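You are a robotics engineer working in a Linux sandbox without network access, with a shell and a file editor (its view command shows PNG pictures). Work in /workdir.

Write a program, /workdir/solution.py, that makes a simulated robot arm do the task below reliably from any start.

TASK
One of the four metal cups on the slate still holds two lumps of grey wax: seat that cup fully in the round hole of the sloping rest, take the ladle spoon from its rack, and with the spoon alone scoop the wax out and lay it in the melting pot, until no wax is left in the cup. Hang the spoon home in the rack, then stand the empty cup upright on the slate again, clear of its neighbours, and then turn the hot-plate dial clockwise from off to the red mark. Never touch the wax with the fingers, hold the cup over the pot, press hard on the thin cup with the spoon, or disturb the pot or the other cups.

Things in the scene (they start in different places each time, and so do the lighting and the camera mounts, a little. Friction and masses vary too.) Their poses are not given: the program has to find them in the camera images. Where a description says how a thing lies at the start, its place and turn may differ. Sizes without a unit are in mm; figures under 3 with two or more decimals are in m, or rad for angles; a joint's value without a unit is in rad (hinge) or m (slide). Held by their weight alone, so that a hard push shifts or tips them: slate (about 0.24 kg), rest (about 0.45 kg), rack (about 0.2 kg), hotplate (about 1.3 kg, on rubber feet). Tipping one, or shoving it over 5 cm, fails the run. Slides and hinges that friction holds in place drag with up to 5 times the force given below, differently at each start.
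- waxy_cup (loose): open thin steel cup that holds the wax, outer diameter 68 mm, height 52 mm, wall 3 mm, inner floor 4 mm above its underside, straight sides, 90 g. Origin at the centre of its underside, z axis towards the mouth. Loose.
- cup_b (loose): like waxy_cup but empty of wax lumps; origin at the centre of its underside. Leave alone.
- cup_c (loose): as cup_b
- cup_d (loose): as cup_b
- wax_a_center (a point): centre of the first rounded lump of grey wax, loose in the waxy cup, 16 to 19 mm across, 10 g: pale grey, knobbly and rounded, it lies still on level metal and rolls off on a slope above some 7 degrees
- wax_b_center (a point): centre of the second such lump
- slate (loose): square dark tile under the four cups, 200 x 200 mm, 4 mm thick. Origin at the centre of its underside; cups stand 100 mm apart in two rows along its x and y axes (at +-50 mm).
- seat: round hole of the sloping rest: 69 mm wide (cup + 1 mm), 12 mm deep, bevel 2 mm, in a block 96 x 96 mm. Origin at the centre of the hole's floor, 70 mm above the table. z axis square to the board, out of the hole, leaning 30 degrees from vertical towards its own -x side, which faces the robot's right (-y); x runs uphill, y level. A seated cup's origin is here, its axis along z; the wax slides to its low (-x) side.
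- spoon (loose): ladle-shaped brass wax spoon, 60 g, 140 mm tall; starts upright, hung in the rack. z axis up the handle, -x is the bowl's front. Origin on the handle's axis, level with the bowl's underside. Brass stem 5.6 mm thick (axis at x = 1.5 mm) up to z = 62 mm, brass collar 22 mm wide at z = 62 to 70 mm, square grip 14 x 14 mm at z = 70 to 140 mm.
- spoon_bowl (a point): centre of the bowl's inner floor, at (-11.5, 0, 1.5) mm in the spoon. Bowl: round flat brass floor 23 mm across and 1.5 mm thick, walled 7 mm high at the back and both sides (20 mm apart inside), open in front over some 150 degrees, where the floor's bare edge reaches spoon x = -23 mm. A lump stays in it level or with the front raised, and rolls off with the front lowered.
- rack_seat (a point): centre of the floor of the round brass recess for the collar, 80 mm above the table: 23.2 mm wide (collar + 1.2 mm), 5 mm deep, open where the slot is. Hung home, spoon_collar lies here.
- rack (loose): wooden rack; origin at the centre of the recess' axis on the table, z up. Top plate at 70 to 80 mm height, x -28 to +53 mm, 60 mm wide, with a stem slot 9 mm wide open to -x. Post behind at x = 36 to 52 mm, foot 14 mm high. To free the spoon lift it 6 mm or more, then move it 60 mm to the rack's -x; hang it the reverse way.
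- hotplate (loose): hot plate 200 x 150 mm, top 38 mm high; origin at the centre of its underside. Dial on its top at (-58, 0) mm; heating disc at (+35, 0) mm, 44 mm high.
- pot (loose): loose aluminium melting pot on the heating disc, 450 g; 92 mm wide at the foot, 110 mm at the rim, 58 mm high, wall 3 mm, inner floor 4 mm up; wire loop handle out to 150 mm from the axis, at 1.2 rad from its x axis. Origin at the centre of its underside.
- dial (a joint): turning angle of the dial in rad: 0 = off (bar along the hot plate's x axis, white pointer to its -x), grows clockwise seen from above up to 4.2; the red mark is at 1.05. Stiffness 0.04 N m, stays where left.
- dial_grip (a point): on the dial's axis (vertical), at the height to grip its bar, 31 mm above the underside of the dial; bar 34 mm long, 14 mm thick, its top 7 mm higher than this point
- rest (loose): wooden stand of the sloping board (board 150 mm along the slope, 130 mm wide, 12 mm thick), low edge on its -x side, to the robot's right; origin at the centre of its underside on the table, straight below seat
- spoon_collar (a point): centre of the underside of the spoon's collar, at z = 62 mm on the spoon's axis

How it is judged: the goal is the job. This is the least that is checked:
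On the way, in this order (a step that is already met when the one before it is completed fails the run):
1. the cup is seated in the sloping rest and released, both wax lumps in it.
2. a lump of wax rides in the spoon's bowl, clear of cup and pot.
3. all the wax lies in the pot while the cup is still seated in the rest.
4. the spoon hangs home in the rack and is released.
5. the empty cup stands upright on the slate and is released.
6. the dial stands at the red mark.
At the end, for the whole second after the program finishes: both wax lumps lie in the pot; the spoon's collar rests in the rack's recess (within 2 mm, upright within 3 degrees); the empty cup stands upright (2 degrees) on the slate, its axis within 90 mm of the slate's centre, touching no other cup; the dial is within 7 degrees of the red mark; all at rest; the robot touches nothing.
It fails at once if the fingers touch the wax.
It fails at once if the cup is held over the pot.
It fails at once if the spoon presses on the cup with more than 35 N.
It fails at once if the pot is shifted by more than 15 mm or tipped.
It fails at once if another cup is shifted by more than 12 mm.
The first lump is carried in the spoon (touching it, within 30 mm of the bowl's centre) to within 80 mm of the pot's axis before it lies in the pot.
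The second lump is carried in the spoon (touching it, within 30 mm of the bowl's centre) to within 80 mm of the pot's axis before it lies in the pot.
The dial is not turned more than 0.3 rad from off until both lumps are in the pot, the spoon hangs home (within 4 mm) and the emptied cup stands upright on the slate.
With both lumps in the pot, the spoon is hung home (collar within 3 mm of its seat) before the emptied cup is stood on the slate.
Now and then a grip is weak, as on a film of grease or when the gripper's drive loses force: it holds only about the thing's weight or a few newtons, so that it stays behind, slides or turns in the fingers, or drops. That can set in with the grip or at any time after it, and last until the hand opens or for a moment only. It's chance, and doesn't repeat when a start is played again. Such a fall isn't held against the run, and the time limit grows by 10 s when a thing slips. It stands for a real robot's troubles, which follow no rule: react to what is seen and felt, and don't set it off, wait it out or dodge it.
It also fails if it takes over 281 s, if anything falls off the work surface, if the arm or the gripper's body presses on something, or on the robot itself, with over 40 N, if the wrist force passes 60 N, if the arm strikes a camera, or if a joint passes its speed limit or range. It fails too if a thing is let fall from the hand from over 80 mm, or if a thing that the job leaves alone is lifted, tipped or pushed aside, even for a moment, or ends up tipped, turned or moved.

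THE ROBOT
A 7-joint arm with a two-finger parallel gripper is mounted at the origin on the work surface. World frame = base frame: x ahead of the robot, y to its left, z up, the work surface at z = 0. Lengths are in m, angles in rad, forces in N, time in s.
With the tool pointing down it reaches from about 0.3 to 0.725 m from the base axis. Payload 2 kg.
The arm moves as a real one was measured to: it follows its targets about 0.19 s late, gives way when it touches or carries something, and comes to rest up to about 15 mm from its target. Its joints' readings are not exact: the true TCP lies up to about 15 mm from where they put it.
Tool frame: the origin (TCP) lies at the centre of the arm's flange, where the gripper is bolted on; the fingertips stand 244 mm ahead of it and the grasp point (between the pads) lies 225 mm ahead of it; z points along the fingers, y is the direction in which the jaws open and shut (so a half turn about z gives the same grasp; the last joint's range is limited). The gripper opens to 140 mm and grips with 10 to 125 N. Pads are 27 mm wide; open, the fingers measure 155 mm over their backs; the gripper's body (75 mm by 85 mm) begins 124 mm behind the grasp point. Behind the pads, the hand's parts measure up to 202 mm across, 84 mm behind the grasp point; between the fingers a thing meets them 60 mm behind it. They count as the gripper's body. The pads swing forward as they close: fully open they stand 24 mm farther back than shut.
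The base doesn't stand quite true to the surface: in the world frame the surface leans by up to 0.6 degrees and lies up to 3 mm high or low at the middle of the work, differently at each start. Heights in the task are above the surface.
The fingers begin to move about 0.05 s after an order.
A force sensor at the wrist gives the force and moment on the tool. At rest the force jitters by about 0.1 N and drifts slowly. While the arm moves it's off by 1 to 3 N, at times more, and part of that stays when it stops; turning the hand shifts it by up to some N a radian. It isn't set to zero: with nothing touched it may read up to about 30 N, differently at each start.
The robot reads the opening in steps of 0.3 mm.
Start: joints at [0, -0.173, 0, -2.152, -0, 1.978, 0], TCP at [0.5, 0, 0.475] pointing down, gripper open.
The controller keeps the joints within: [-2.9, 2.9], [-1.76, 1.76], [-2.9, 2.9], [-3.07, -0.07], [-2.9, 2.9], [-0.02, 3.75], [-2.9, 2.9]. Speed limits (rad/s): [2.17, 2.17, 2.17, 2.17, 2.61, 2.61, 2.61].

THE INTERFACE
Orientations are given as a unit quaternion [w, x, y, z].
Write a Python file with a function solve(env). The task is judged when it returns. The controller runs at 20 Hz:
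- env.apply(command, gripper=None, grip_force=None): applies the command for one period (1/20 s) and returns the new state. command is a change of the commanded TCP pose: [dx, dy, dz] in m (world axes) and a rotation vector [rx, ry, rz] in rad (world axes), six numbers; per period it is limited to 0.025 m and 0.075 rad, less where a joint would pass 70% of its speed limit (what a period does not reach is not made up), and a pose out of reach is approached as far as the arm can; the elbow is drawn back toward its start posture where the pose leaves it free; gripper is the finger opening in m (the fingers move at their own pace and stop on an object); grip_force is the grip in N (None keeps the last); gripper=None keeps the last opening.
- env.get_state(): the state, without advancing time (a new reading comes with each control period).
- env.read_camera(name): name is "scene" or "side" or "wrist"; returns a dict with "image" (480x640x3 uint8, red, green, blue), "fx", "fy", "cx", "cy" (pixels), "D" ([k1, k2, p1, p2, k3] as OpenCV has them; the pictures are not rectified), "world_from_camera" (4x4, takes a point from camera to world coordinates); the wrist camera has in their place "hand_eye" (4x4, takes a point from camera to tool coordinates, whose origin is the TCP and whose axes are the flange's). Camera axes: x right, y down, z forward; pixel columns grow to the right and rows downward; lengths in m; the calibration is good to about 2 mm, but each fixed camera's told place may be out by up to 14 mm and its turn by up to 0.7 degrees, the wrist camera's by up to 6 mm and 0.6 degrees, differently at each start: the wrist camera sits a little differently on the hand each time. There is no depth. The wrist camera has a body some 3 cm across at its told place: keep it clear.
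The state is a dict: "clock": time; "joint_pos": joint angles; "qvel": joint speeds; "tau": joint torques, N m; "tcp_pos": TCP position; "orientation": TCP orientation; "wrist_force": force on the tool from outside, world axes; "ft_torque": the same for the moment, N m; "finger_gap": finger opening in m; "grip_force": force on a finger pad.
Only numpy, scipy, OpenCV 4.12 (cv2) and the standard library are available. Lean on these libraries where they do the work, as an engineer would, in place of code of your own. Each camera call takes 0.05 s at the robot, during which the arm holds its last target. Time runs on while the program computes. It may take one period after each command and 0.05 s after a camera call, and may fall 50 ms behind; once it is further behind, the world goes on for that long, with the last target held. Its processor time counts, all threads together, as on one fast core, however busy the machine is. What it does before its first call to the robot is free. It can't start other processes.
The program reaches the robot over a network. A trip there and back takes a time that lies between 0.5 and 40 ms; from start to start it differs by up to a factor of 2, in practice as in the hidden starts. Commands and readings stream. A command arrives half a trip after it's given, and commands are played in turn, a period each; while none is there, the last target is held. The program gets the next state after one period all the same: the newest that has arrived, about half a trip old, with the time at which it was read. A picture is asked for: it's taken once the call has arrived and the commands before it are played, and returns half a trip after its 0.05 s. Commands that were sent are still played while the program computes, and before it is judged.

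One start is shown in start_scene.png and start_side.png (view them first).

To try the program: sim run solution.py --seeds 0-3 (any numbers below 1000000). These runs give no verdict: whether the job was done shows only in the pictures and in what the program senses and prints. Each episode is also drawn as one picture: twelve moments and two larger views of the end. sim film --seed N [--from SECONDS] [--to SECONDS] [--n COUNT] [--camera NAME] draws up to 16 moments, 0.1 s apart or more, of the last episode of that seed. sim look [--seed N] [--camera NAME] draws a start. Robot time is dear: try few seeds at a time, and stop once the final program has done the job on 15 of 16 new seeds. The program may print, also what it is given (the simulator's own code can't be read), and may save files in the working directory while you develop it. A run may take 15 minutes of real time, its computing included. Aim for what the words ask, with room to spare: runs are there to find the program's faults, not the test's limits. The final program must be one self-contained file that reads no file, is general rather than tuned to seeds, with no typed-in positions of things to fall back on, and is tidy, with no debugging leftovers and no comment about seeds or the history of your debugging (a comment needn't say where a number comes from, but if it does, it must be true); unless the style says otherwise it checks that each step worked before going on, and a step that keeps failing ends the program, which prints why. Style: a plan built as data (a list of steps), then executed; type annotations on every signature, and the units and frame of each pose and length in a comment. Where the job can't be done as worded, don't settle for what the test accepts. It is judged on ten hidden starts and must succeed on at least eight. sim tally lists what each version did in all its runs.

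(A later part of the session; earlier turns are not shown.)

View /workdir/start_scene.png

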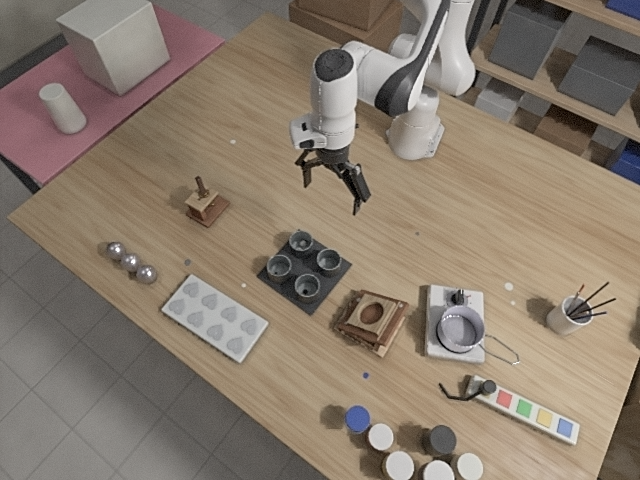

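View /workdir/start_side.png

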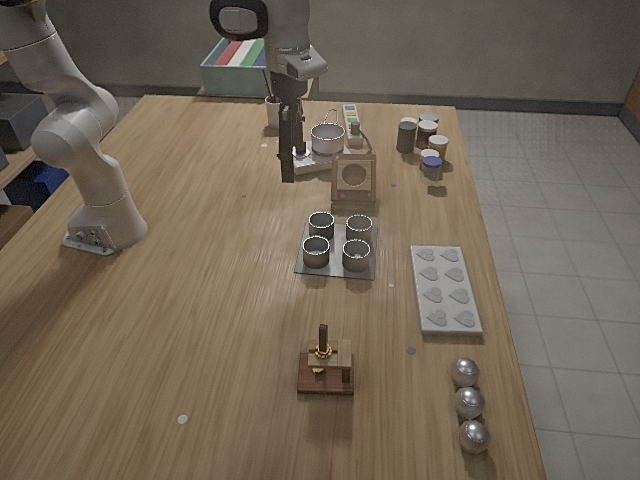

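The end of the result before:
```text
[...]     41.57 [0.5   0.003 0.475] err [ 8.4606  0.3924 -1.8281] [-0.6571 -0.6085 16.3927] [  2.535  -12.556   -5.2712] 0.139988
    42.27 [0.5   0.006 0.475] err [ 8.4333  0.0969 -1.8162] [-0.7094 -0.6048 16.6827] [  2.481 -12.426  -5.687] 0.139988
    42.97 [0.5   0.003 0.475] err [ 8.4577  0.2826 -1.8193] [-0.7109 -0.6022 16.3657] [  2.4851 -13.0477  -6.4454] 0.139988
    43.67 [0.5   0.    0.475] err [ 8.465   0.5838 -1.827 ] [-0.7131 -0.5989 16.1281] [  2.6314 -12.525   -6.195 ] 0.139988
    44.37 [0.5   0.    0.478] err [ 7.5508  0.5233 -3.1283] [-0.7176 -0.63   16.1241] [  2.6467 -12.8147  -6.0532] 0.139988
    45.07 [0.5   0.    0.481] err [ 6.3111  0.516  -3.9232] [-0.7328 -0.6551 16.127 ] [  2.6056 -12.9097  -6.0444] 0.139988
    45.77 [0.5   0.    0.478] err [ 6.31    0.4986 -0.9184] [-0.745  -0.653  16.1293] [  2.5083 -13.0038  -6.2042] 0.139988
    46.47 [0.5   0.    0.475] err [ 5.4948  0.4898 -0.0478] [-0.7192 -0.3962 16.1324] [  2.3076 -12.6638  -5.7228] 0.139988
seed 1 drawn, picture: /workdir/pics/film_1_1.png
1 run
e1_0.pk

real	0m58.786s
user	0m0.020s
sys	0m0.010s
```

```bash
cd /workdir; cat > dev/v.py <<'E'
import pickle,cv2,numpy as np,sys
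log,shots=pickle.load(open('data/e1_0.pk','rb'))
W=[c['image'][...,::-1] for t,n,c,s in shots if n=='wrist']
print(len(W))
cv2.imwrite('m.png',np.vstack([np.hstack(W[i:i+3]) for i in (1,4)]))
W=W[7:]+[W[0]]
cv2.imwrite('m2.png',np.vstack([np.hstack(W[i:i+3]) for i in (0,3,6)]))
E
python3 dev/v.py; python3 -c "import matplotlib"
```

View /workdir/m.png

View /workdir/m2.png

```text
15
Traceback (most recent call last):
  File "<string>", line 1, in <module>
    import matplotlib
ModuleNotFoundError: No module named 'matplotlib'
```

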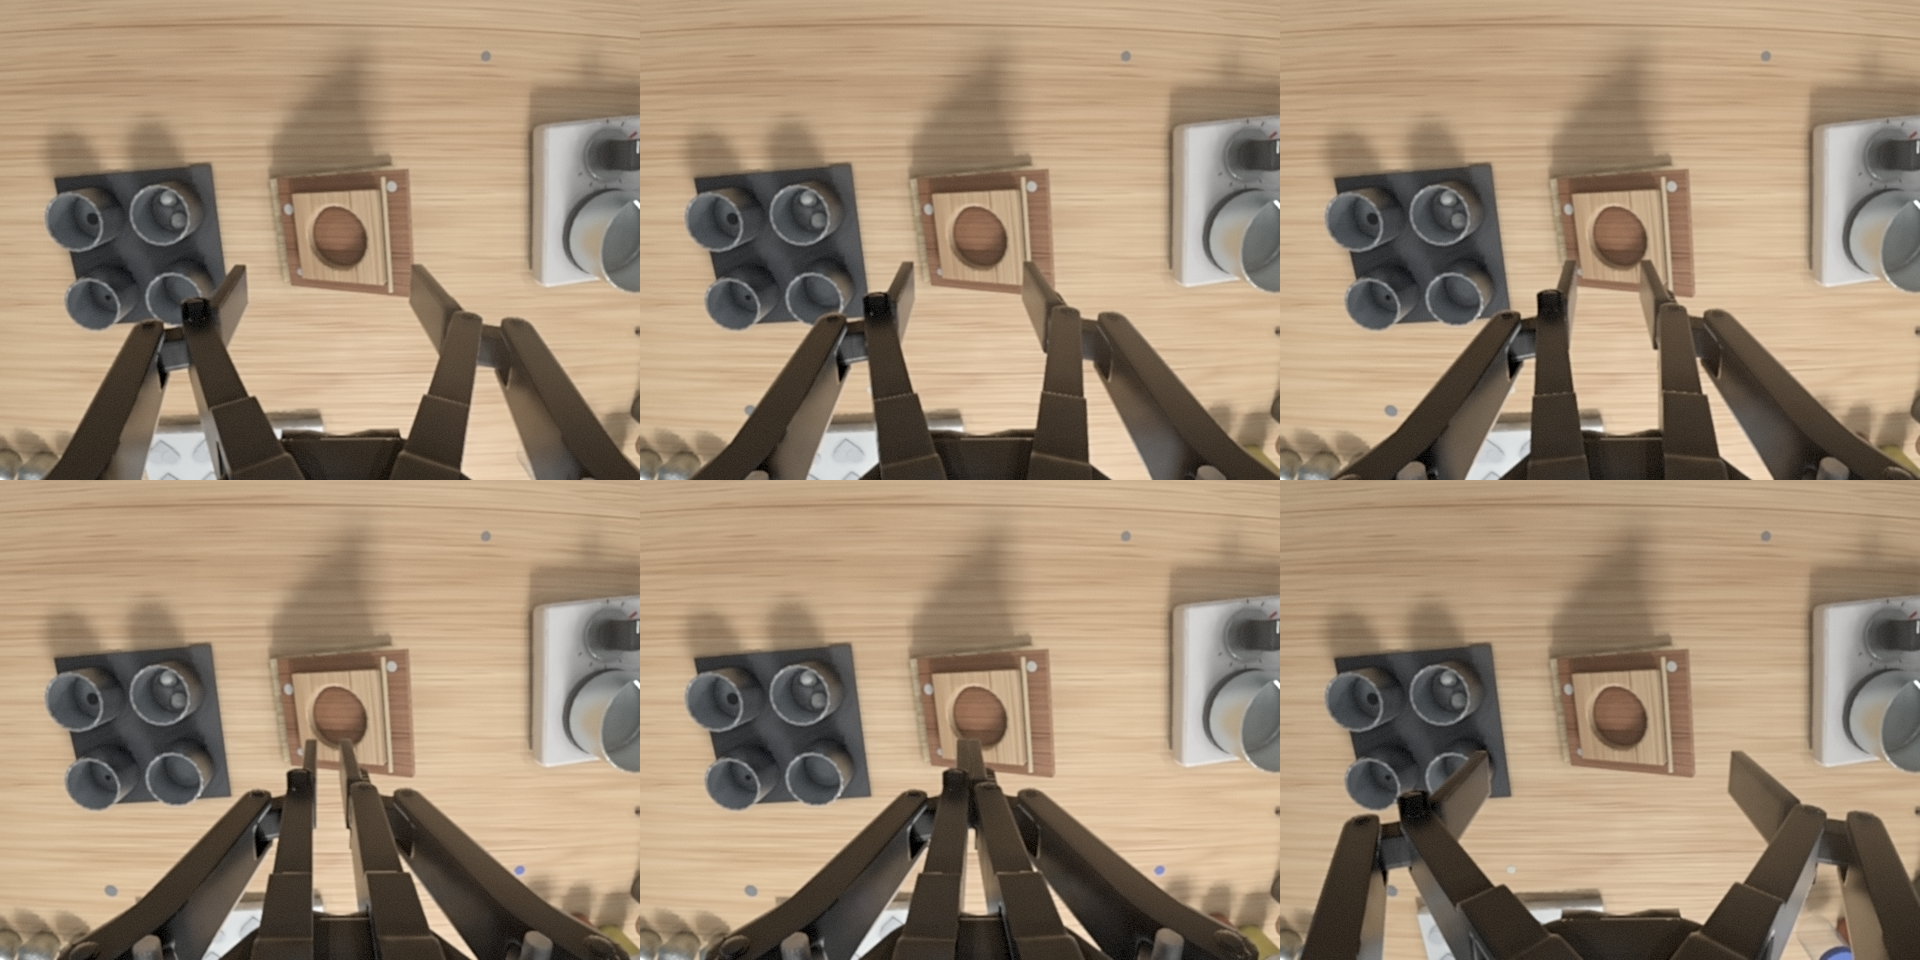

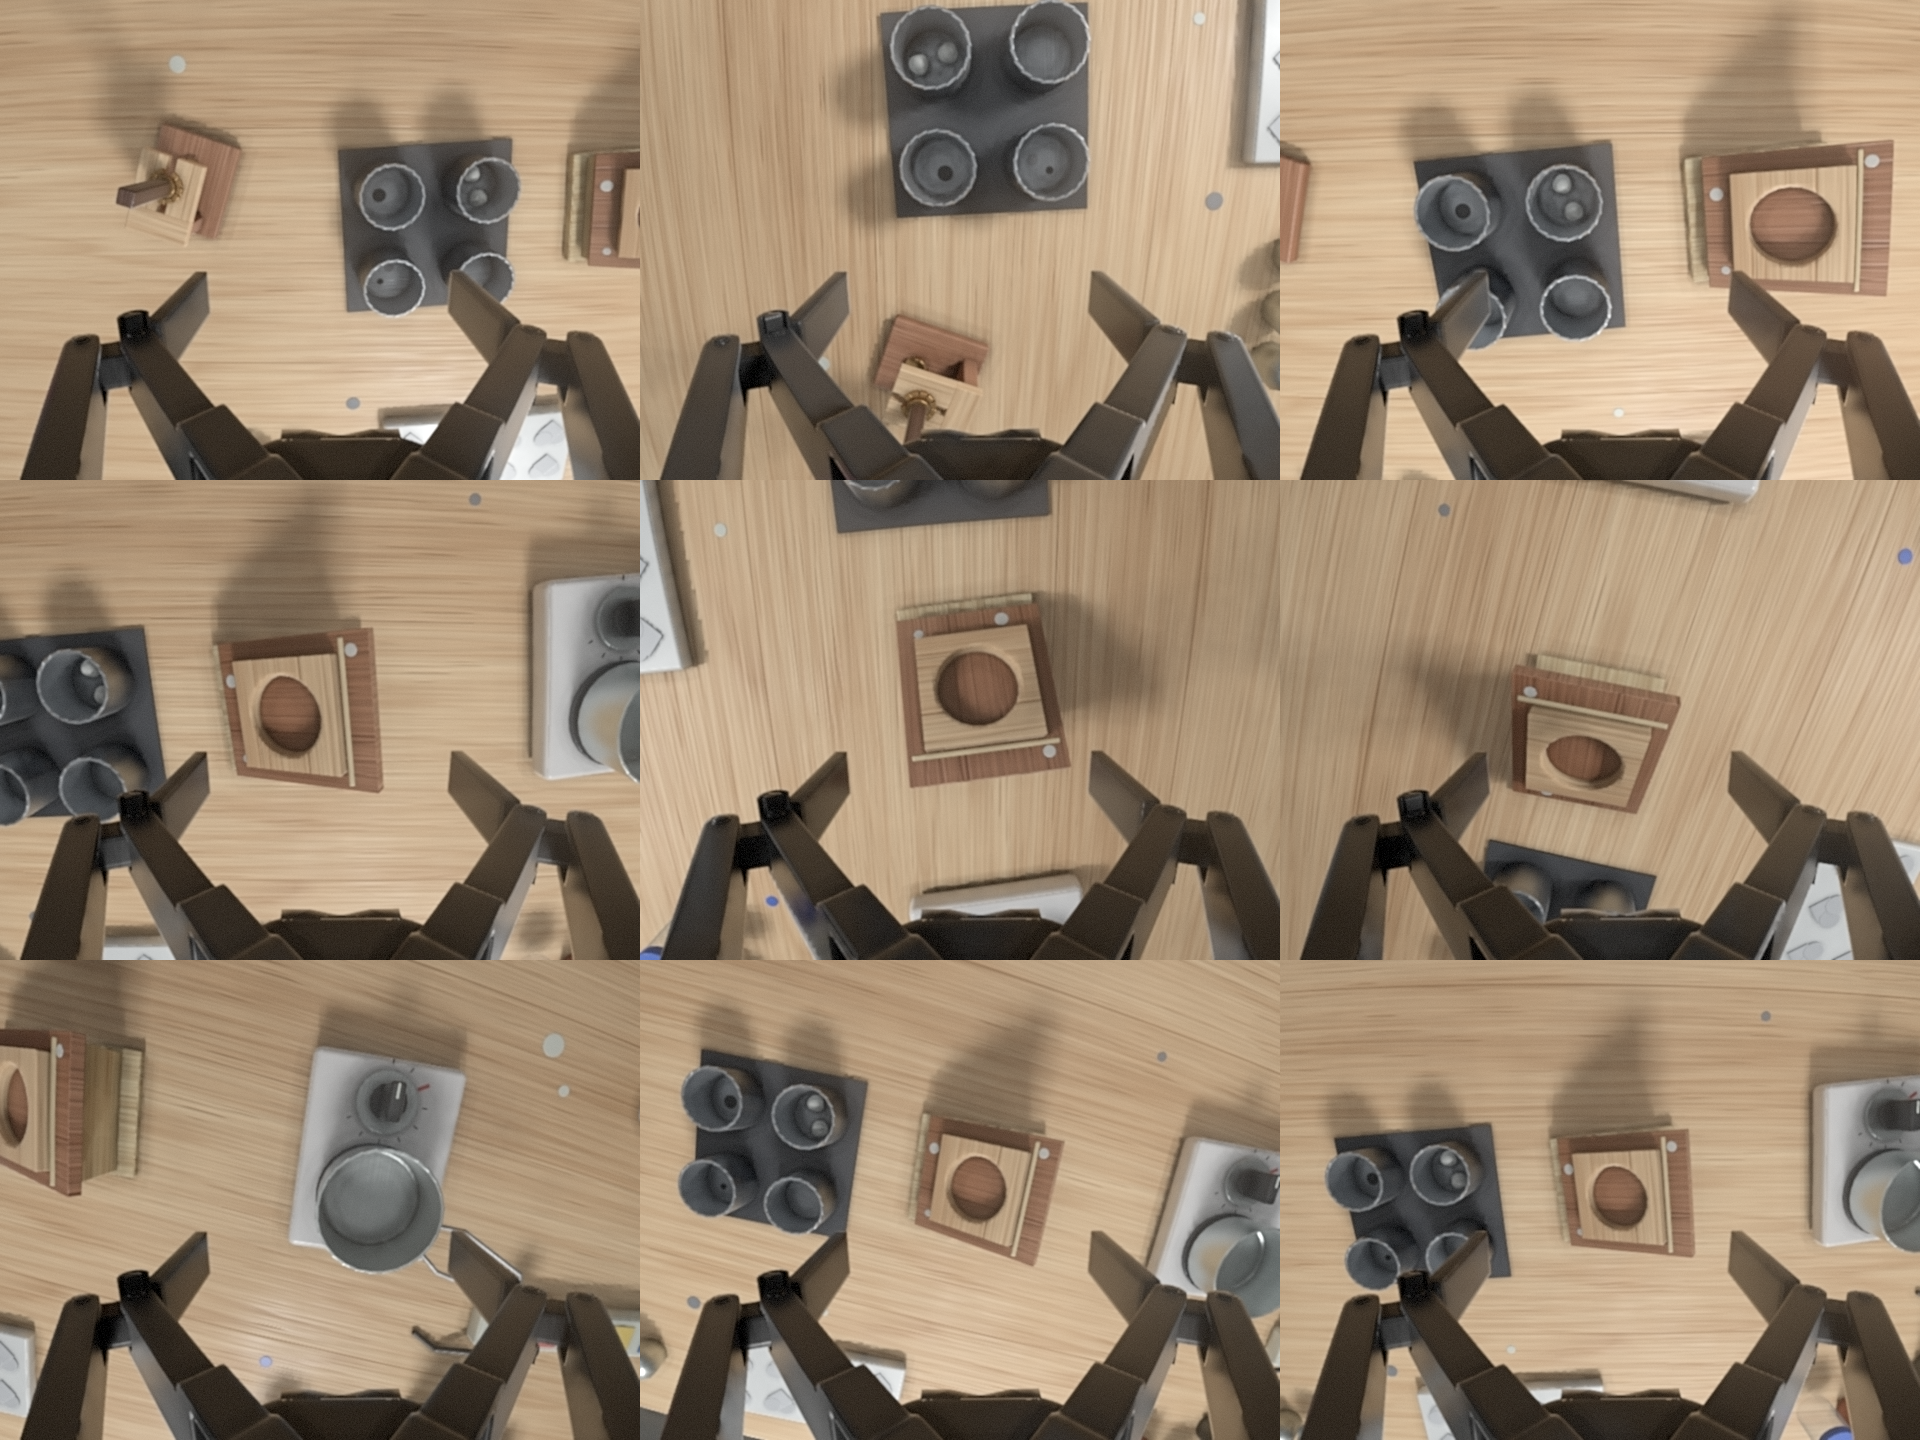

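```bash
cd /workdir; cat > dev/v.py <<'E'
import pickle,cv2,numpy as np,sys
log,shots=pickle.load(open('data/e1_0.pk','rb'))
W=[c['image'][...,::-1] for t,n,c,s in shots if n=='wrist']
S=[c['image'][...,::-1] for t,n,c,s in shots if n=='side']
def cr(im,x,y,w=160): return cv2.resize(im[max(y-w//2,0):y+w//2,x-w//2:x+w//2],(640,640),interpolation=cv2.INTER_CUBIC)
cv2.imwrite('m.png',np.vstack([np.hstack([cr(W[7],175,185),cr(W[8],290,380),cr(S[0],255,420,110)]),np.hstack([cr(W[10+1],335,210,220),cr(W[13],390,140),cr(W[8],290,80)])]))
E
python3 dev/v.py
cat > dev/kin.py <<'E'
import numpy as np
DH=[(0,.333,0),(0,0,-np.pi/2),(0,.316,np.pi/2),(.0825,0,np.pi/2),(-.0825,.384,-np.pi/2),(0,0,np.pi/2),(.088,.107,np.pi/2)]
def fk(q):
    T=np.eye(4);Ts=[]
    for (a,d,al),t in zip(DH,q):
        c,s,ca,sa=np.cos(t),np.sin(t),np.cos(al),np.sin(al)
        T=T@np.array([[c,-s,0,a],[s*ca,c*ca,-sa,-sa*d],[s*sa,c*sa,ca,ca*d],[0,0,0,1]]);Ts.append(T)
    J=np.array([np.r_[np.cross(A[:3,2],T[:3,3]-A[:3,3]),A[:3,2]] for A in Ts]).T
    return T,J
E
cat > dev/a.py <<'E'
import pickle,numpy as np
from kin import *
from scipy.spatial.transform import Rotation as Rot
np.set_printoptions(precision=2,suppress=True,linewidth=200)
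log,shots=pickle.load(open('data/e1_0.pk','rb'))
for i in list(range(110,330,4))+list(range(len(log)-200,len(log),5)):
    s,cp,cq=log[i];T,J=fk(s['joint_pos'])
    q=s['orientation'];R=Rot.from_quat([*q[1:],q[0]])
    e=np.r_[cp-s['tcp_pos'],(Rot.from_quat(cq)*R.inv()).as_rotvec()]
    print(i,round(s['clock'],3),'fkerr %.2f %.3f'%(np.abs(T[:3,3]-s['tcp_pos']).max()*1e3,np.abs(T[:3,:3]-R.as_matrix()).max()),'dq',1000*np.linalg.pinv(J)@e,'qv',s['qvel']*1000,s['wrist_force'])
E
python3 dev/a.py
```

View /workdir/m.png

```text
110 6.183 fkerr 0.03 0.000 dq [-0.  0. -0. -0.  0.  0. -0.] qv [ 2.58  0.01  2.35  0.76  0.11  0.95 -1.06] [  1.82 -13.15  -5.66]
114 6.383 fkerr 0.03 0.000 dq [ 0.  0.  0. -0. -0.  0.  0.] qv [-0.62 -0.74 -0.18 -0.64 -0.59 -1.6   0.69] [  1.69 -12.99  -5.99]
118 6.583 fkerr 0.03 0.000 dq [ 0.    0.    0.   -0.01 -0.    0.   -0.  ] qv [ 2.   -1.7  -1.1   0.61 -0.18  0.52 -0.34] [  1.83 -13.13  -5.96]
122 6.867 fkerr 0.03 0.000 dq [-3.01  0.78 -4.02  0.15 -0.74  0.64 -6.67] qv [-1.32  1.53  1.11 -0.37  0.15 -1.77  1.68] [  1.95 -12.97  -6.06]
126 7.067 fkerr 0.03 0.000 dq [-14.32   4.14 -19.45   0.88  -3.95   3.24 -34.19] qv [-13.28  -1.38 -34.89   0.7   -1.36  -0.35  -0.14] [  2.35 -12.94  -6.04]
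130 7.267 fkerr 0.03 0.000 dq [-24.3   11.61 -33.11   5.02  -8.97   7.16 -61.62] qv [ -86.83    8.98 -107.63   -0.43   -1.56    2.71 -174.05] [  2.14 -13.58  -6.28]
134 7.467 fkerr 0.03 0.000 dq [-29.96  24.07 -40.02  17.36 -14.17  11.49 -75.43] qv [-140.05   35.57 -147.61    5.76    0.53    0.2  -271.49] [  2.8  -13.63  -4.75]
138 7.667 fkerr 0.03 0.000 dq [-33.87  39.58 -44.45  33.73 -17.06  13.27 -84.78] qv [-170.48   89.23 -164.75   68.92   -5.77   26.67 -324.13] [  1.76 -15.11  -6.18]
142 7.867 fkerr 0.03 0.000 dq [-36.25  54.86 -46.78  49.92 -14.78  10.99 -91.51] qv [-199.41  148.75 -170.32  131.25    1.28   23.06 -364.33] [  1.19 -12.79  -6.52]
146 8.067 fkerr 0.03 0.000 dq [-36.99  69.18 -46.06  66.51  -7.89   7.49 -94.64] qv [-216.95  204.81 -157.23  192.32   -0.55   14.23 -381.73] [  0.41 -10.78  -6.21]
150 8.267 fkerr 0.03 0.000 dq [-36.72  80.85 -42.4   81.38   4.49   3.42 -94.63] qv [-231.29  251.93 -128.9   253.31   -0.03    1.74 -369.43] [  1.3  -13.2   -6.06]
154 8.467 fkerr 0.03 0.000 dq [-36.17  87.49 -35.93  92.43  20.49  -3.53 -91.38] qv [-236.22  281.07  -89.85  294.26    0.81   -1.59 -339.62] [  2.45 -13.22  -6.91]
158 8.667 fkerr 0.03 0.000 dq [-35.16  86.89 -27.07  97.43  35.05 -13.86 -84.  ] qv [-233.53  288.56  -47.06  310.64   36.05    0.51 -297.66] [  1.21 -12.87  -6.66]
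162 8.867 fkerr 0.03 0.000 dq [-31.55  77.49 -17.33  93.59  36.89 -26.1  -69.5 ] qv [-218.23  267.23   -6.47  294.9    56.7     2.19 -240.88] [  1.42 -14.24  -6.02]
166 9.067 fkerr 0.03 0.000 dq [-23.88  58.71  -8.02  77.84  32.8  -35.97 -50.39] qv [-160.49  214.93   -0.7   243.3    41.7     1.21 -168.16] [  2.37 -13.5   -6.14]
170 9.267 fkerr 0.03 0.000 dq [-12.09  31.55   0.46  49.03  26.58 -38.24 -28.9 ] qv [-98.22 129.69  18.67 152.8   14.51 -23.34 -80.27] [  2.09 -13.13  -6.39]
174 9.467 fkerr 0.03 0.000 dq [ -7.09  15.94   2.89  30.59  22.61 -34.51 -20.32] qv [-62.2   29.67  71.99  42.48   1.07 -14.84  -1.55] [  2.08 -13.2   -6.16]
178 9.667 fkerr 0.03 0.000 dq [ -7.48  13.78   1.32  26.68  19.32 -32.58 -18.13] qv [-54.93   1.44  70.06   7.91  -0.99  -3.21  -1.07] [  2.43 -13.02  -5.89]
182 9.867 fkerr 0.03 0.000 dq [ -6.94  13.33   0.67  25.72  16.2  -32.15 -16.06] qv [-57.9    1.57  63.16   0.87   0.61   0.92   0.22] [  2.09 -13.23  -5.79]
186 10.067 fkerr 0.03 0.000 dq [ -5.96  12.92   0.49  25.48  13.21 -32.1  -14.07] qv [-55.94  -1.23  57.95   1.57   0.2    0.33  -0.01] [  2.07 -13.02  -6.01]
190 10.508 fkerr 0.03 0.000 dq [ -4.52  12.38  -0.21  24.87   8.39 -31.91  -9.04] qv [-12.36  -0.03  11.53  -0.85   0.6   -0.4   -0.43] [  2.38 -13.23  -5.77]
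194 10.708 fkerr 0.03 0.000 dq [ -1.11  13.19  -3.68  22.49   8.17 -28.85  33.16] qv [-25.63   2.18  27.36  -0.41  -0.12   1.15   0.46] [  2.34 -13.14  -5.92]
198 10.908 fkerr 0.03 0.000 dq [  5.06  14.58  -8.52  17.37   7.67 -22.12 100.01] qv [-24.84   5.91  19.69  -0.29   1.57  -0.35 274.8 ] [  2.46 -12.84  -5.52]
202 11.108 fkerr 0.03 0.000 dq [  9.29  14.21 -12.35  10.1    8.05 -12.44 148.27] qv [ -2.27  22.41   2.41  -0.55   1.34   0.11 517.33] [  1.55 -13.29  -5.62]
206 11.308 fkerr 0.03 0.000 dq [ 12.19  12.   -15.58   1.4    9.45  -0.75 183.24] qv [ -0.98  32.48  -1.65  -0.11   0.35   0.29 692.61] [  1.39 -12.25  -5.57]
210 11.508 fkerr 0.03 0.000 dq [ 14.39   9.04 -17.96  -8.13  11.18  12.27 207.06] qv [ -0.49  34.92  -1.71   0.98   0.47  -3.38 821.83] [  2.01 -14.38  -6.86]
214 11.708 fkerr 0.03 0.000 dq [ 15.79   5.74 -19.5  -17.8   13.03  25.88 219.92] qv [ -1.84  37.56   1.66  -5.45   0.7   -0.13 896.45] [  1.03 -14.65  -6.38]
218 11.908 fkerr 0.03 0.000 dq [ 16.3    3.7  -20.04 -23.49  14.63  35.85 222.07] qv [  1.52  28.51  -0.96 -36.08  -0.8   52.99 928.51] [  0.28 -13.04  -4.75]
222 12.108 fkerr 0.03 0.000 dq [ 16.     2.92 -19.57 -23.72  15.34  36.3  213.77] qv [ -0.29  26.36   1.49 -42.88   0.21  64.88 912.67] [  0.78 -13.12  -7.31]
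226 12.308 fkerr 0.03 0.000 dq [ 15.04   2.36 -17.75 -22.48  15.7   35.1  194.96] qv [ -0.36  22.    -5.73 -41.73  -1.22  58.58 845.18] [  0.68 -13.41  -6.08]
230 12.508 fkerr 0.03 0.000 dq [ 13.15   1.73 -14.66 -20.78  15.59  33.38 165.42] qv [ -0.73  19.76  -2.96 -33.88   0.62  48.6  732.87] [ -1.11 -12.74  -4.04]
234 12.708 fkerr 0.03 0.000 dq [  9.73   0.75 -10.72 -18.69  14.78  31.09 124.57] qv [ -1.52  14.57  -1.09 -25.64  -0.26  40.21 576.98] [ -0.85 -13.71  -4.66]
238 12.908 fkerr 0.03 0.000 dq [  5.16  -0.65  -5.63 -16.32  13.2   28.2   72.75] qv [  0.94   6.95  -0.27 -17.26   1.4   22.46 368.03] [  0.27 -12.85  -6.07]
242 13.108 fkerr 0.03 0.000 dq [  1.05  -1.88  -1.07 -14.35  11.55  25.8   26.97] qv [ -0.43   0.3   -0.36  -3.08   2.37   6.03 118.45] [ -0.7  -12.26  -5.61]
246 13.308 fkerr 0.03 0.000 dq [  0.01  -1.97   0.08 -14.14  11.11  25.56  15.45] qv [ 0.24  0.24 -0.45  0.34 -0.1  -0.54 23.83] [ -0.51 -12.69  -5.75]
250 13.508 fkerr 0.03 0.000 dq [ -0.9   -2.02  -0.28 -14.16  10.63  25.46  12.28] qv [-13.62   0.11  25.36   0.39  -0.87   0.73  15.1 ] [ -0.72 -12.59  -5.43]
254 13.708 fkerr 0.03 0.000 dq [ -1.22  -2.23  -0.99 -14.18   8.73  25.34  11.56] qv [-36.46   0.14  39.51  -0.5    0.85   1.35   2.13] [ -0.66 -12.72  -6.04]
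258 13.908 fkerr 0.03 0.000 dq [ -0.5   -2.45  -1.18 -14.2    6.42  25.22  12.36] qv [-39.27  -0.77  39.83   2.22  -0.49   4.35   2.46] [ -0.45 -12.75  -6.14]
262 14.35 fkerr 0.03 0.000 dq [  0.91  -6.33   1.01 -19.27   2.19  26.64   0.63] qv [-5.93 -0.31  9.37 -0.23  0.94 -0.04  0.97] [ -0.62 -12.71  -5.94]
266 14.55 fkerr 0.03 0.000 dq [  1.94 -21.26   9.62 -39.28  -4.3   32.39 -51.15] qv [-20.67   0.61  66.71 -14.16   0.09  11.89 -25.6 ] [ -1.12 -12.57  -6.18]
270 14.75 fkerr 0.03 0.000 dq [   2.71  -44.63   17.05  -65.83  -13.23   37.51 -101.8 ] qv [  -8.12   -7.72   96.24  -54.45    1.36   35.07 -306.26] [ -0.01 -13.36  -6.57]
274 14.95 fkerr 0.03 0.000 dq [   4.31  -63.94   22.38  -86.51  -20.21   40.84 -135.1 ] qv [  -1.06  -91.45  123.32 -137.44  -24.46   44.88 -478.57] [ -1.19 -14.17  -6.84]
278 15.15 fkerr 0.03 0.000 dq [   5.76  -70.79   26.39  -95.71  -22.05   43.3  -158.68] qv [   0.17 -147.25  149.3  -195.16  -29.78   50.86 -605.36] [ -0.43 -14.43  -6.39]
282 15.35 fkerr 0.03 0.000 dq [   7.89  -71.11   28.74  -96.71  -22.12   43.48 -172.67] qv [  -0.17 -159.23  165.77 -217.43  -22.59   54.17 -693.01] [  1.04 -14.39  -5.84]
286 15.55 fkerr 0.03 0.000 dq [  10.38  -68.89   29.5   -92.8   -21.15   41.7  -177.6 ] qv [  49.08 -157.62  132.62 -213.03  -12.56   53.81 -736.08] [ -0.55 -13.27  -5.92]
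290 15.75 fkerr 0.03 0.000 dq [  11.6   -64.69   27.87  -85.77  -19.21   39.02 -175.19] qv [  78.84 -150.59  112.21 -197.03   -4.43   49.11 -735.2 ] [  0.69 -12.09  -8.02]
294 15.95 fkerr 0.03 0.000 dq [  12.07  -58.74   24.67  -76.76  -17.22   36.11 -164.27] qv [  93.98 -131.44   91.62 -171.07   -0.36   39.68 -704.73] [  1.63 -14.25  -5.65]
298 16.15 fkerr 0.03 0.000 dq [  11.76  -51.67   20.59  -66.78  -14.92   33.36 -144.38] qv [  99.65 -110.12   70.16 -140.66    0.88   29.42 -632.33] [  0.94 -13.23  -6.15]
302 16.35 fkerr 0.03 0.000 dq [  10.08  -44.12   15.59  -56.56  -12.68   30.82 -115.86] qv [  97.47  -87.35   45.6  -108.93   -0.21   25.59 -523.05] [  0.9  -13.78  -5.96]
306 16.55 fkerr 0.03 0.000 dq [  6.81 -36.38   9.64 -46.48 -10.97  28.53 -78.71] qv [  84.91  -58.61   16.2   -76.35   -1.17   16.78 -376.3 ] [  1.6  -13.2   -6.67]
310 16.75 fkerr 0.03 0.000 dq [  2.11 -28.6    2.94 -36.69  -9.98  26.45 -34.38] qv [  51.5   -33.25   -1.56  -41.35    3.2    10.27 -190.86] [  1.55 -12.71  -5.57]
314 16.95 fkerr 0.03 0.000 dq [ -0.23 -24.74  -0.1  -31.92  -9.67  25.27 -14.29] qv [  8.67  -9.83  -1.32  -8.1    2.52   2.96 -41.47] [  1.86 -13.27  -5.73]
318 17.15 fkerr 0.03 0.000 dq [ -0.37 -24.37  -0.37 -31.28  -9.61  24.9  -10.22] qv [ 15.82  -1.31 -15.97  -0.81   1.88   1.53  -9.49] [  2.26 -13.1   -6.14]
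322 17.35 fkerr 0.03 0.000 dq [ -0.26 -24.38  -0.3  -31.24  -9.52  24.85  -9.37] qv [ 28.82   1.18 -31.11   1.46   0.4   -1.9   -2.24] [  2.04 -13.17  -6.33]
326 17.55 fkerr 0.03 0.000 dq [ -0.28 -24.39  -0.31 -31.24  -9.43  24.83  -9.27] qv [ 28.72   2.22 -30.49   0.83  -0.24  -1.45   0.01] [  2.06 -13.2   -6.07]
676 36.275 fkerr 0.03 0.000 dq [-19.   -24.65  17.6  -19.19  -6.95 -16.64 279.35] qv [-40.88   0.99  38.92  -0.07   0.2   -1.27  -3.54] [  2.28 -12.63  -5.9 ]
681 36.767 fkerr 0.03 0.000 dq [-18.65 -18.27  17.04 -12.31  -3.68 -17.5  278.09] qv [-2.35 -0.78  3.52  0.09  2.03  1.14 -3.05] [  2.73 -12.8   -5.9 ]
686 37.017 fkerr 0.03 0.000 dq [-18.63 -18.18  16.89 -12.26  -2.89 -17.6  278.  ] qv [-31.79   0.27  29.72  -1.18  -0.63   0.48  -4.79] [  2.54 -12.98  -5.8 ]
691 37.267 fkerr 0.03 0.000 dq [-18.52 -18.02  16.68 -12.18  -1.54 -17.78 277.63] qv [-32.58   0.05  28.74   2.18   0.81  -0.27  -3.08] [  2.23 -12.65  -5.89]
696 37.517 fkerr 0.03 0.000 dq [-18.36 -11.85  16.31  -5.54   0.3  -18.49 276.81] qv [-28.53  -1.31  27.6    2.7   -0.33  -0.76  -3.42] [  2.59 -12.84  -5.95]
701 37.767 fkerr 0.03 0.000 dq [-18.26 -11.72  16.18  -5.47   1.41 -18.64 276.63] qv [-26.23  -0.86  24.79  -0.06  -0.97   1.46  -2.19] [  2.55 -13.04  -6.22]
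706 38.017 fkerr 0.03 0.000 dq [-18.18 -11.64  16.03  -5.41   2.45 -18.78 276.34] qv [-23.23  -0.16  24.8    0.47  -1.69   0.93  -0.71] [  2.7  -12.73  -6.07]
711 38.267 fkerr 0.03 0.000 dq [-18.08  -5.5   15.74   1.21   3.82 -19.44 275.74] qv [-22.14   0.5   20.25  -1.24   0.55  -0.2   -2.58] [  2.68 -12.73  -6.16]
716 38.517 fkerr 0.03 0.000 dq [-18.    -5.44  15.65   1.26   4.64 -19.56 275.59] qv [-21.38  -1.55  18.84   1.3    0.15  -0.06  -1.31] [  3.04 -12.78  -6.07]
721 38.767 fkerr 0.03 0.000 dq [-17.94  -5.38  15.55   1.3    5.4  -19.67 275.38] qv [-18.58   1.86  18.21   1.42  -1.04   0.87  -1.04] [  2.85 -12.66  -5.75]
726 39.017 fkerr 0.03 0.000 dq [-17.92 -11.37  15.56  -5.21   5.74 -19.24 275.43] qv [-15.97  -0.9   16.68  -0.24   0.95  -2.59  -0.54] [  2.71 -12.63  -6.13]
731 39.267 fkerr 0.03 0.000 dq [-17.86 -11.32  15.46  -5.17   6.4  -19.33 275.18] qv [-16.34  -0.38  13.31  -2.43   2.01  -0.2    0.37] [  2.72 -12.62  -5.93]
736 39.517 fkerr 0.03 0.000 dq [-17.83 -14.29  15.43  -8.41   6.85 -19.16 275.14] qv [-13.58  -0.19  10.84   0.02  -0.54   1.08  -0.72] [  2.74 -12.87  -5.88]
741 39.767 fkerr 0.03 0.000 dq [-17.79 -17.28  15.39 -11.66   7.26 -18.96 275.04] qv [-10.72  -0.82  10.04  -0.15  -1.78  -1.04   1.82] [  2.76 -12.41  -5.98]
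746 40.017 fkerr 0.03 0.000 dq [-17.75 -17.25  15.31 -11.64   7.78 -19.04 274.86] qv [-11.47  -0.15  10.32   0.1   -1.07  -0.41  -1.71] [  2.64 -12.72  -6.25]
751 40.267 fkerr 0.03 0.000 dq [-17.73 -23.26  15.33 -18.17   7.99 -18.57 274.95] qv [-9.31  0.39  8.99 -0.5   0.11 -0.88 -1.53] [  2.76 -12.6   -6.13]
756 40.517 fkerr 0.03 0.000 dq [-17.69 -23.23  15.25 -17.78   8.5  -18.63 274.73] qv [-9.48  1.14 10.64 -5.07  0.18  0.65  1.46] [  2.56 -12.49  -6.19]
761 40.767 fkerr 0.03 0.000 dq [-17.66 -23.21  15.17 -17.52   8.94 -18.69 274.57] qv [-11.67   2.     8.78   1.92  -1.04  -2.16  -1.5 ] [  2.84 -12.31  -5.89]
766 41.017 fkerr 0.03 0.000 dq [-15.19 -23.15  18.31 -17.46   9.76 -18.79 279.97] qv [-6.43  0.7  10.92  0.39 -0.23 -1.1  -0.11] [  2.53 -12.38  -5.74]
771 41.267 fkerr 0.03 0.000 dq [-17.56 -23.11  15.66 -17.4   10.34 -18.9  279.6 ] qv [ 0.58  2.75 12.4   1.42  0.15 -1.19  0.03] [  2.73 -12.37  -5.69]
776 41.517 fkerr 0.03 0.000 dq [-17.74 -23.09  15.42 -17.39  10.52 -18.92 279.47] qv [-7.73  1.62  2.04  1.25 -1.06  0.51  0.15] [  2.71 -12.75  -5.42]
781 41.767 fkerr 0.03 0.000 dq [-15.38 -22.99  18.45 -17.28  11.23 -19.03 284.8 ] qv [ 1.43 -3.   17.46 -0.23  0.93 -2.42  0.86] [  2.56 -12.87  -5.62]
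786 42.017 fkerr 0.03 0.000 dq [-17.64 -22.96  15.93 -17.21  11.74 -19.12 284.48] qv [-2.16  1.78  2.4   0.6  -0.99  0.7   0.26] [  2.38 -12.33  -5.91]
791 42.267 fkerr 0.03 0.000 dq [-17.63 -22.96  15.93 -17.22  11.77 -19.13 284.45] qv [-0.92  0.92 -2.93 -0.34 -0.71  0.16 -1.22] [  2.48 -12.43  -5.69]
796 42.517 fkerr 0.03 0.000 dq [-19.24 -23.07  13.57 -17.34  11.45 -19.06 278.79] qv [-22.82  -0.67   0.6   -0.82   1.24  -1.68   0.09] [  3.02 -12.53  -6.07]
801 42.767 fkerr 0.03 0.000 dq [-17.49 -23.05  15.33 -17.32  11.72 -19.09 278.51] qv [-2.45  0.36  1.74  1.56  0.28  0.9   0.05] [  2.41 -12.82  -6.24]
806 43.017 fkerr 0.03 0.000 dq [-18.73 -23.08  13.72 -17.36  11.5  -19.04 275.75] qv [-0.19 -0.11  1.82 -1.73 -1.52 -0.23 -0.78] [  2.22 -12.63  -6.03]
811 43.267 fkerr 0.03 0.000 dq [-18.71 -23.1   13.39 -17.37  11.47 -19.03 273.01] qv [-21.23   0.92   0.47  -1.61   0.79   0.68  -6.03] [  2.35 -12.64  -6.09]
816 43.517 fkerr 0.03 0.000 dq [-17.51 -23.08  14.71 -17.34  11.67 -19.05 273.74] qv [ 0.61  1.1   0.1   1.22 -1.08 -1.03  0.37] [  2.62 -12.88  -6.13]
821 43.767 fkerr 0.03 0.000 dq [-17.49 -24.94  14.75 -11.57  11.69 -26.68 273.68] qv [ 0.64 -1.22  1.65  0.2  -0.29 -1.28 -0.25] [  2.79 -12.63  -6.19]
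826 44.017 fkerr 0.03 0.000 dq [-17.7  -22.83  14.93 -11.5   11.77 -24.36 273.62] qv [ -0.42 -17.12  -0.4    1.02   2.1   -7.99  -2.1 ] [  2.45 -12.65  -5.73]
831 44.267 fkerr 0.03 0.000 dq [-17.87 -20.95  15.16 -11.46  11.75 -23.37 273.66] qv [-0.7  -1.03 -0.72 -1.87 -3.08  0.39 -0.25] [  2.26 -12.78  -5.88]
836 44.517 fkerr 0.03 0.000 dq [-17.85 -22.71  15.17  -5.62  11.9  -30.86 273.57] qv [-2.69 -3.91  2.22 -0.21  3.01 -5.49 -1.57] [  2.63 -12.67  -5.99]
841 44.767 fkerr 0.03 0.000 dq [-18.23 -18.92  15.48  -5.51  12.15 -27.08 273.46] qv [ -3.6  -15.08   1.85  -1.22  -0.66  -8.44  -1.15] [  2.7  -12.73  -6.56]
846 45.017 fkerr 0.03 0.000 dq [-18.41 -17.5   15.59  -5.46  12.19 -26.4  273.44] qv [-2.1   0.51  2.4   0.89 -0.91 -1.15 -1.18] [  2.73 -12.98  -6.  ]
851 45.267 fkerr 0.03 0.000 dq [-18.4  -15.72  15.55 -11.32  12.28 -18.74 273.47] qv [-2.21 -0.91  2.19  0.19 -1.07  2.24 -0.38] [  2.52 -13.03  -6.14]
856 45.517 fkerr 0.03 0.000 dq [-18.4  -15.73  15.54 -11.32  12.36 -18.75 273.45] qv [-2.6  -1.3   2.18 -0.12 -0.05 -1.2  -2.26] [  2.64 -13.01  -6.34]
861 45.767 fkerr 0.03 0.000 dq [-18.39 -15.72  15.53 -11.32  12.44 -18.77 273.42] qv [-1.06 -1.61  0.08  2.31 -0.8  -0.23  0.65] [  2.51 -13.    -6.2 ]
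866 46.017 fkerr 0.03 0.000 dq [-18.38 -13.94  15.46 -15.87  12.69 -11.15 273.36] qv [ -1.61  -1.8    3.56 -20.56  -0.74   1.94  -1.12] [  2.63 -13.23  -6.35]
871 46.267 fkerr 0.03 0.000 dq [-18.35 -13.92  15.37 -12.7   13.22 -11.16 273.07] qv [-1.36  0.89 -0.3  -1.66 -1.25  2.36 -0.59] [  2.35 -12.87  -6.26]
```

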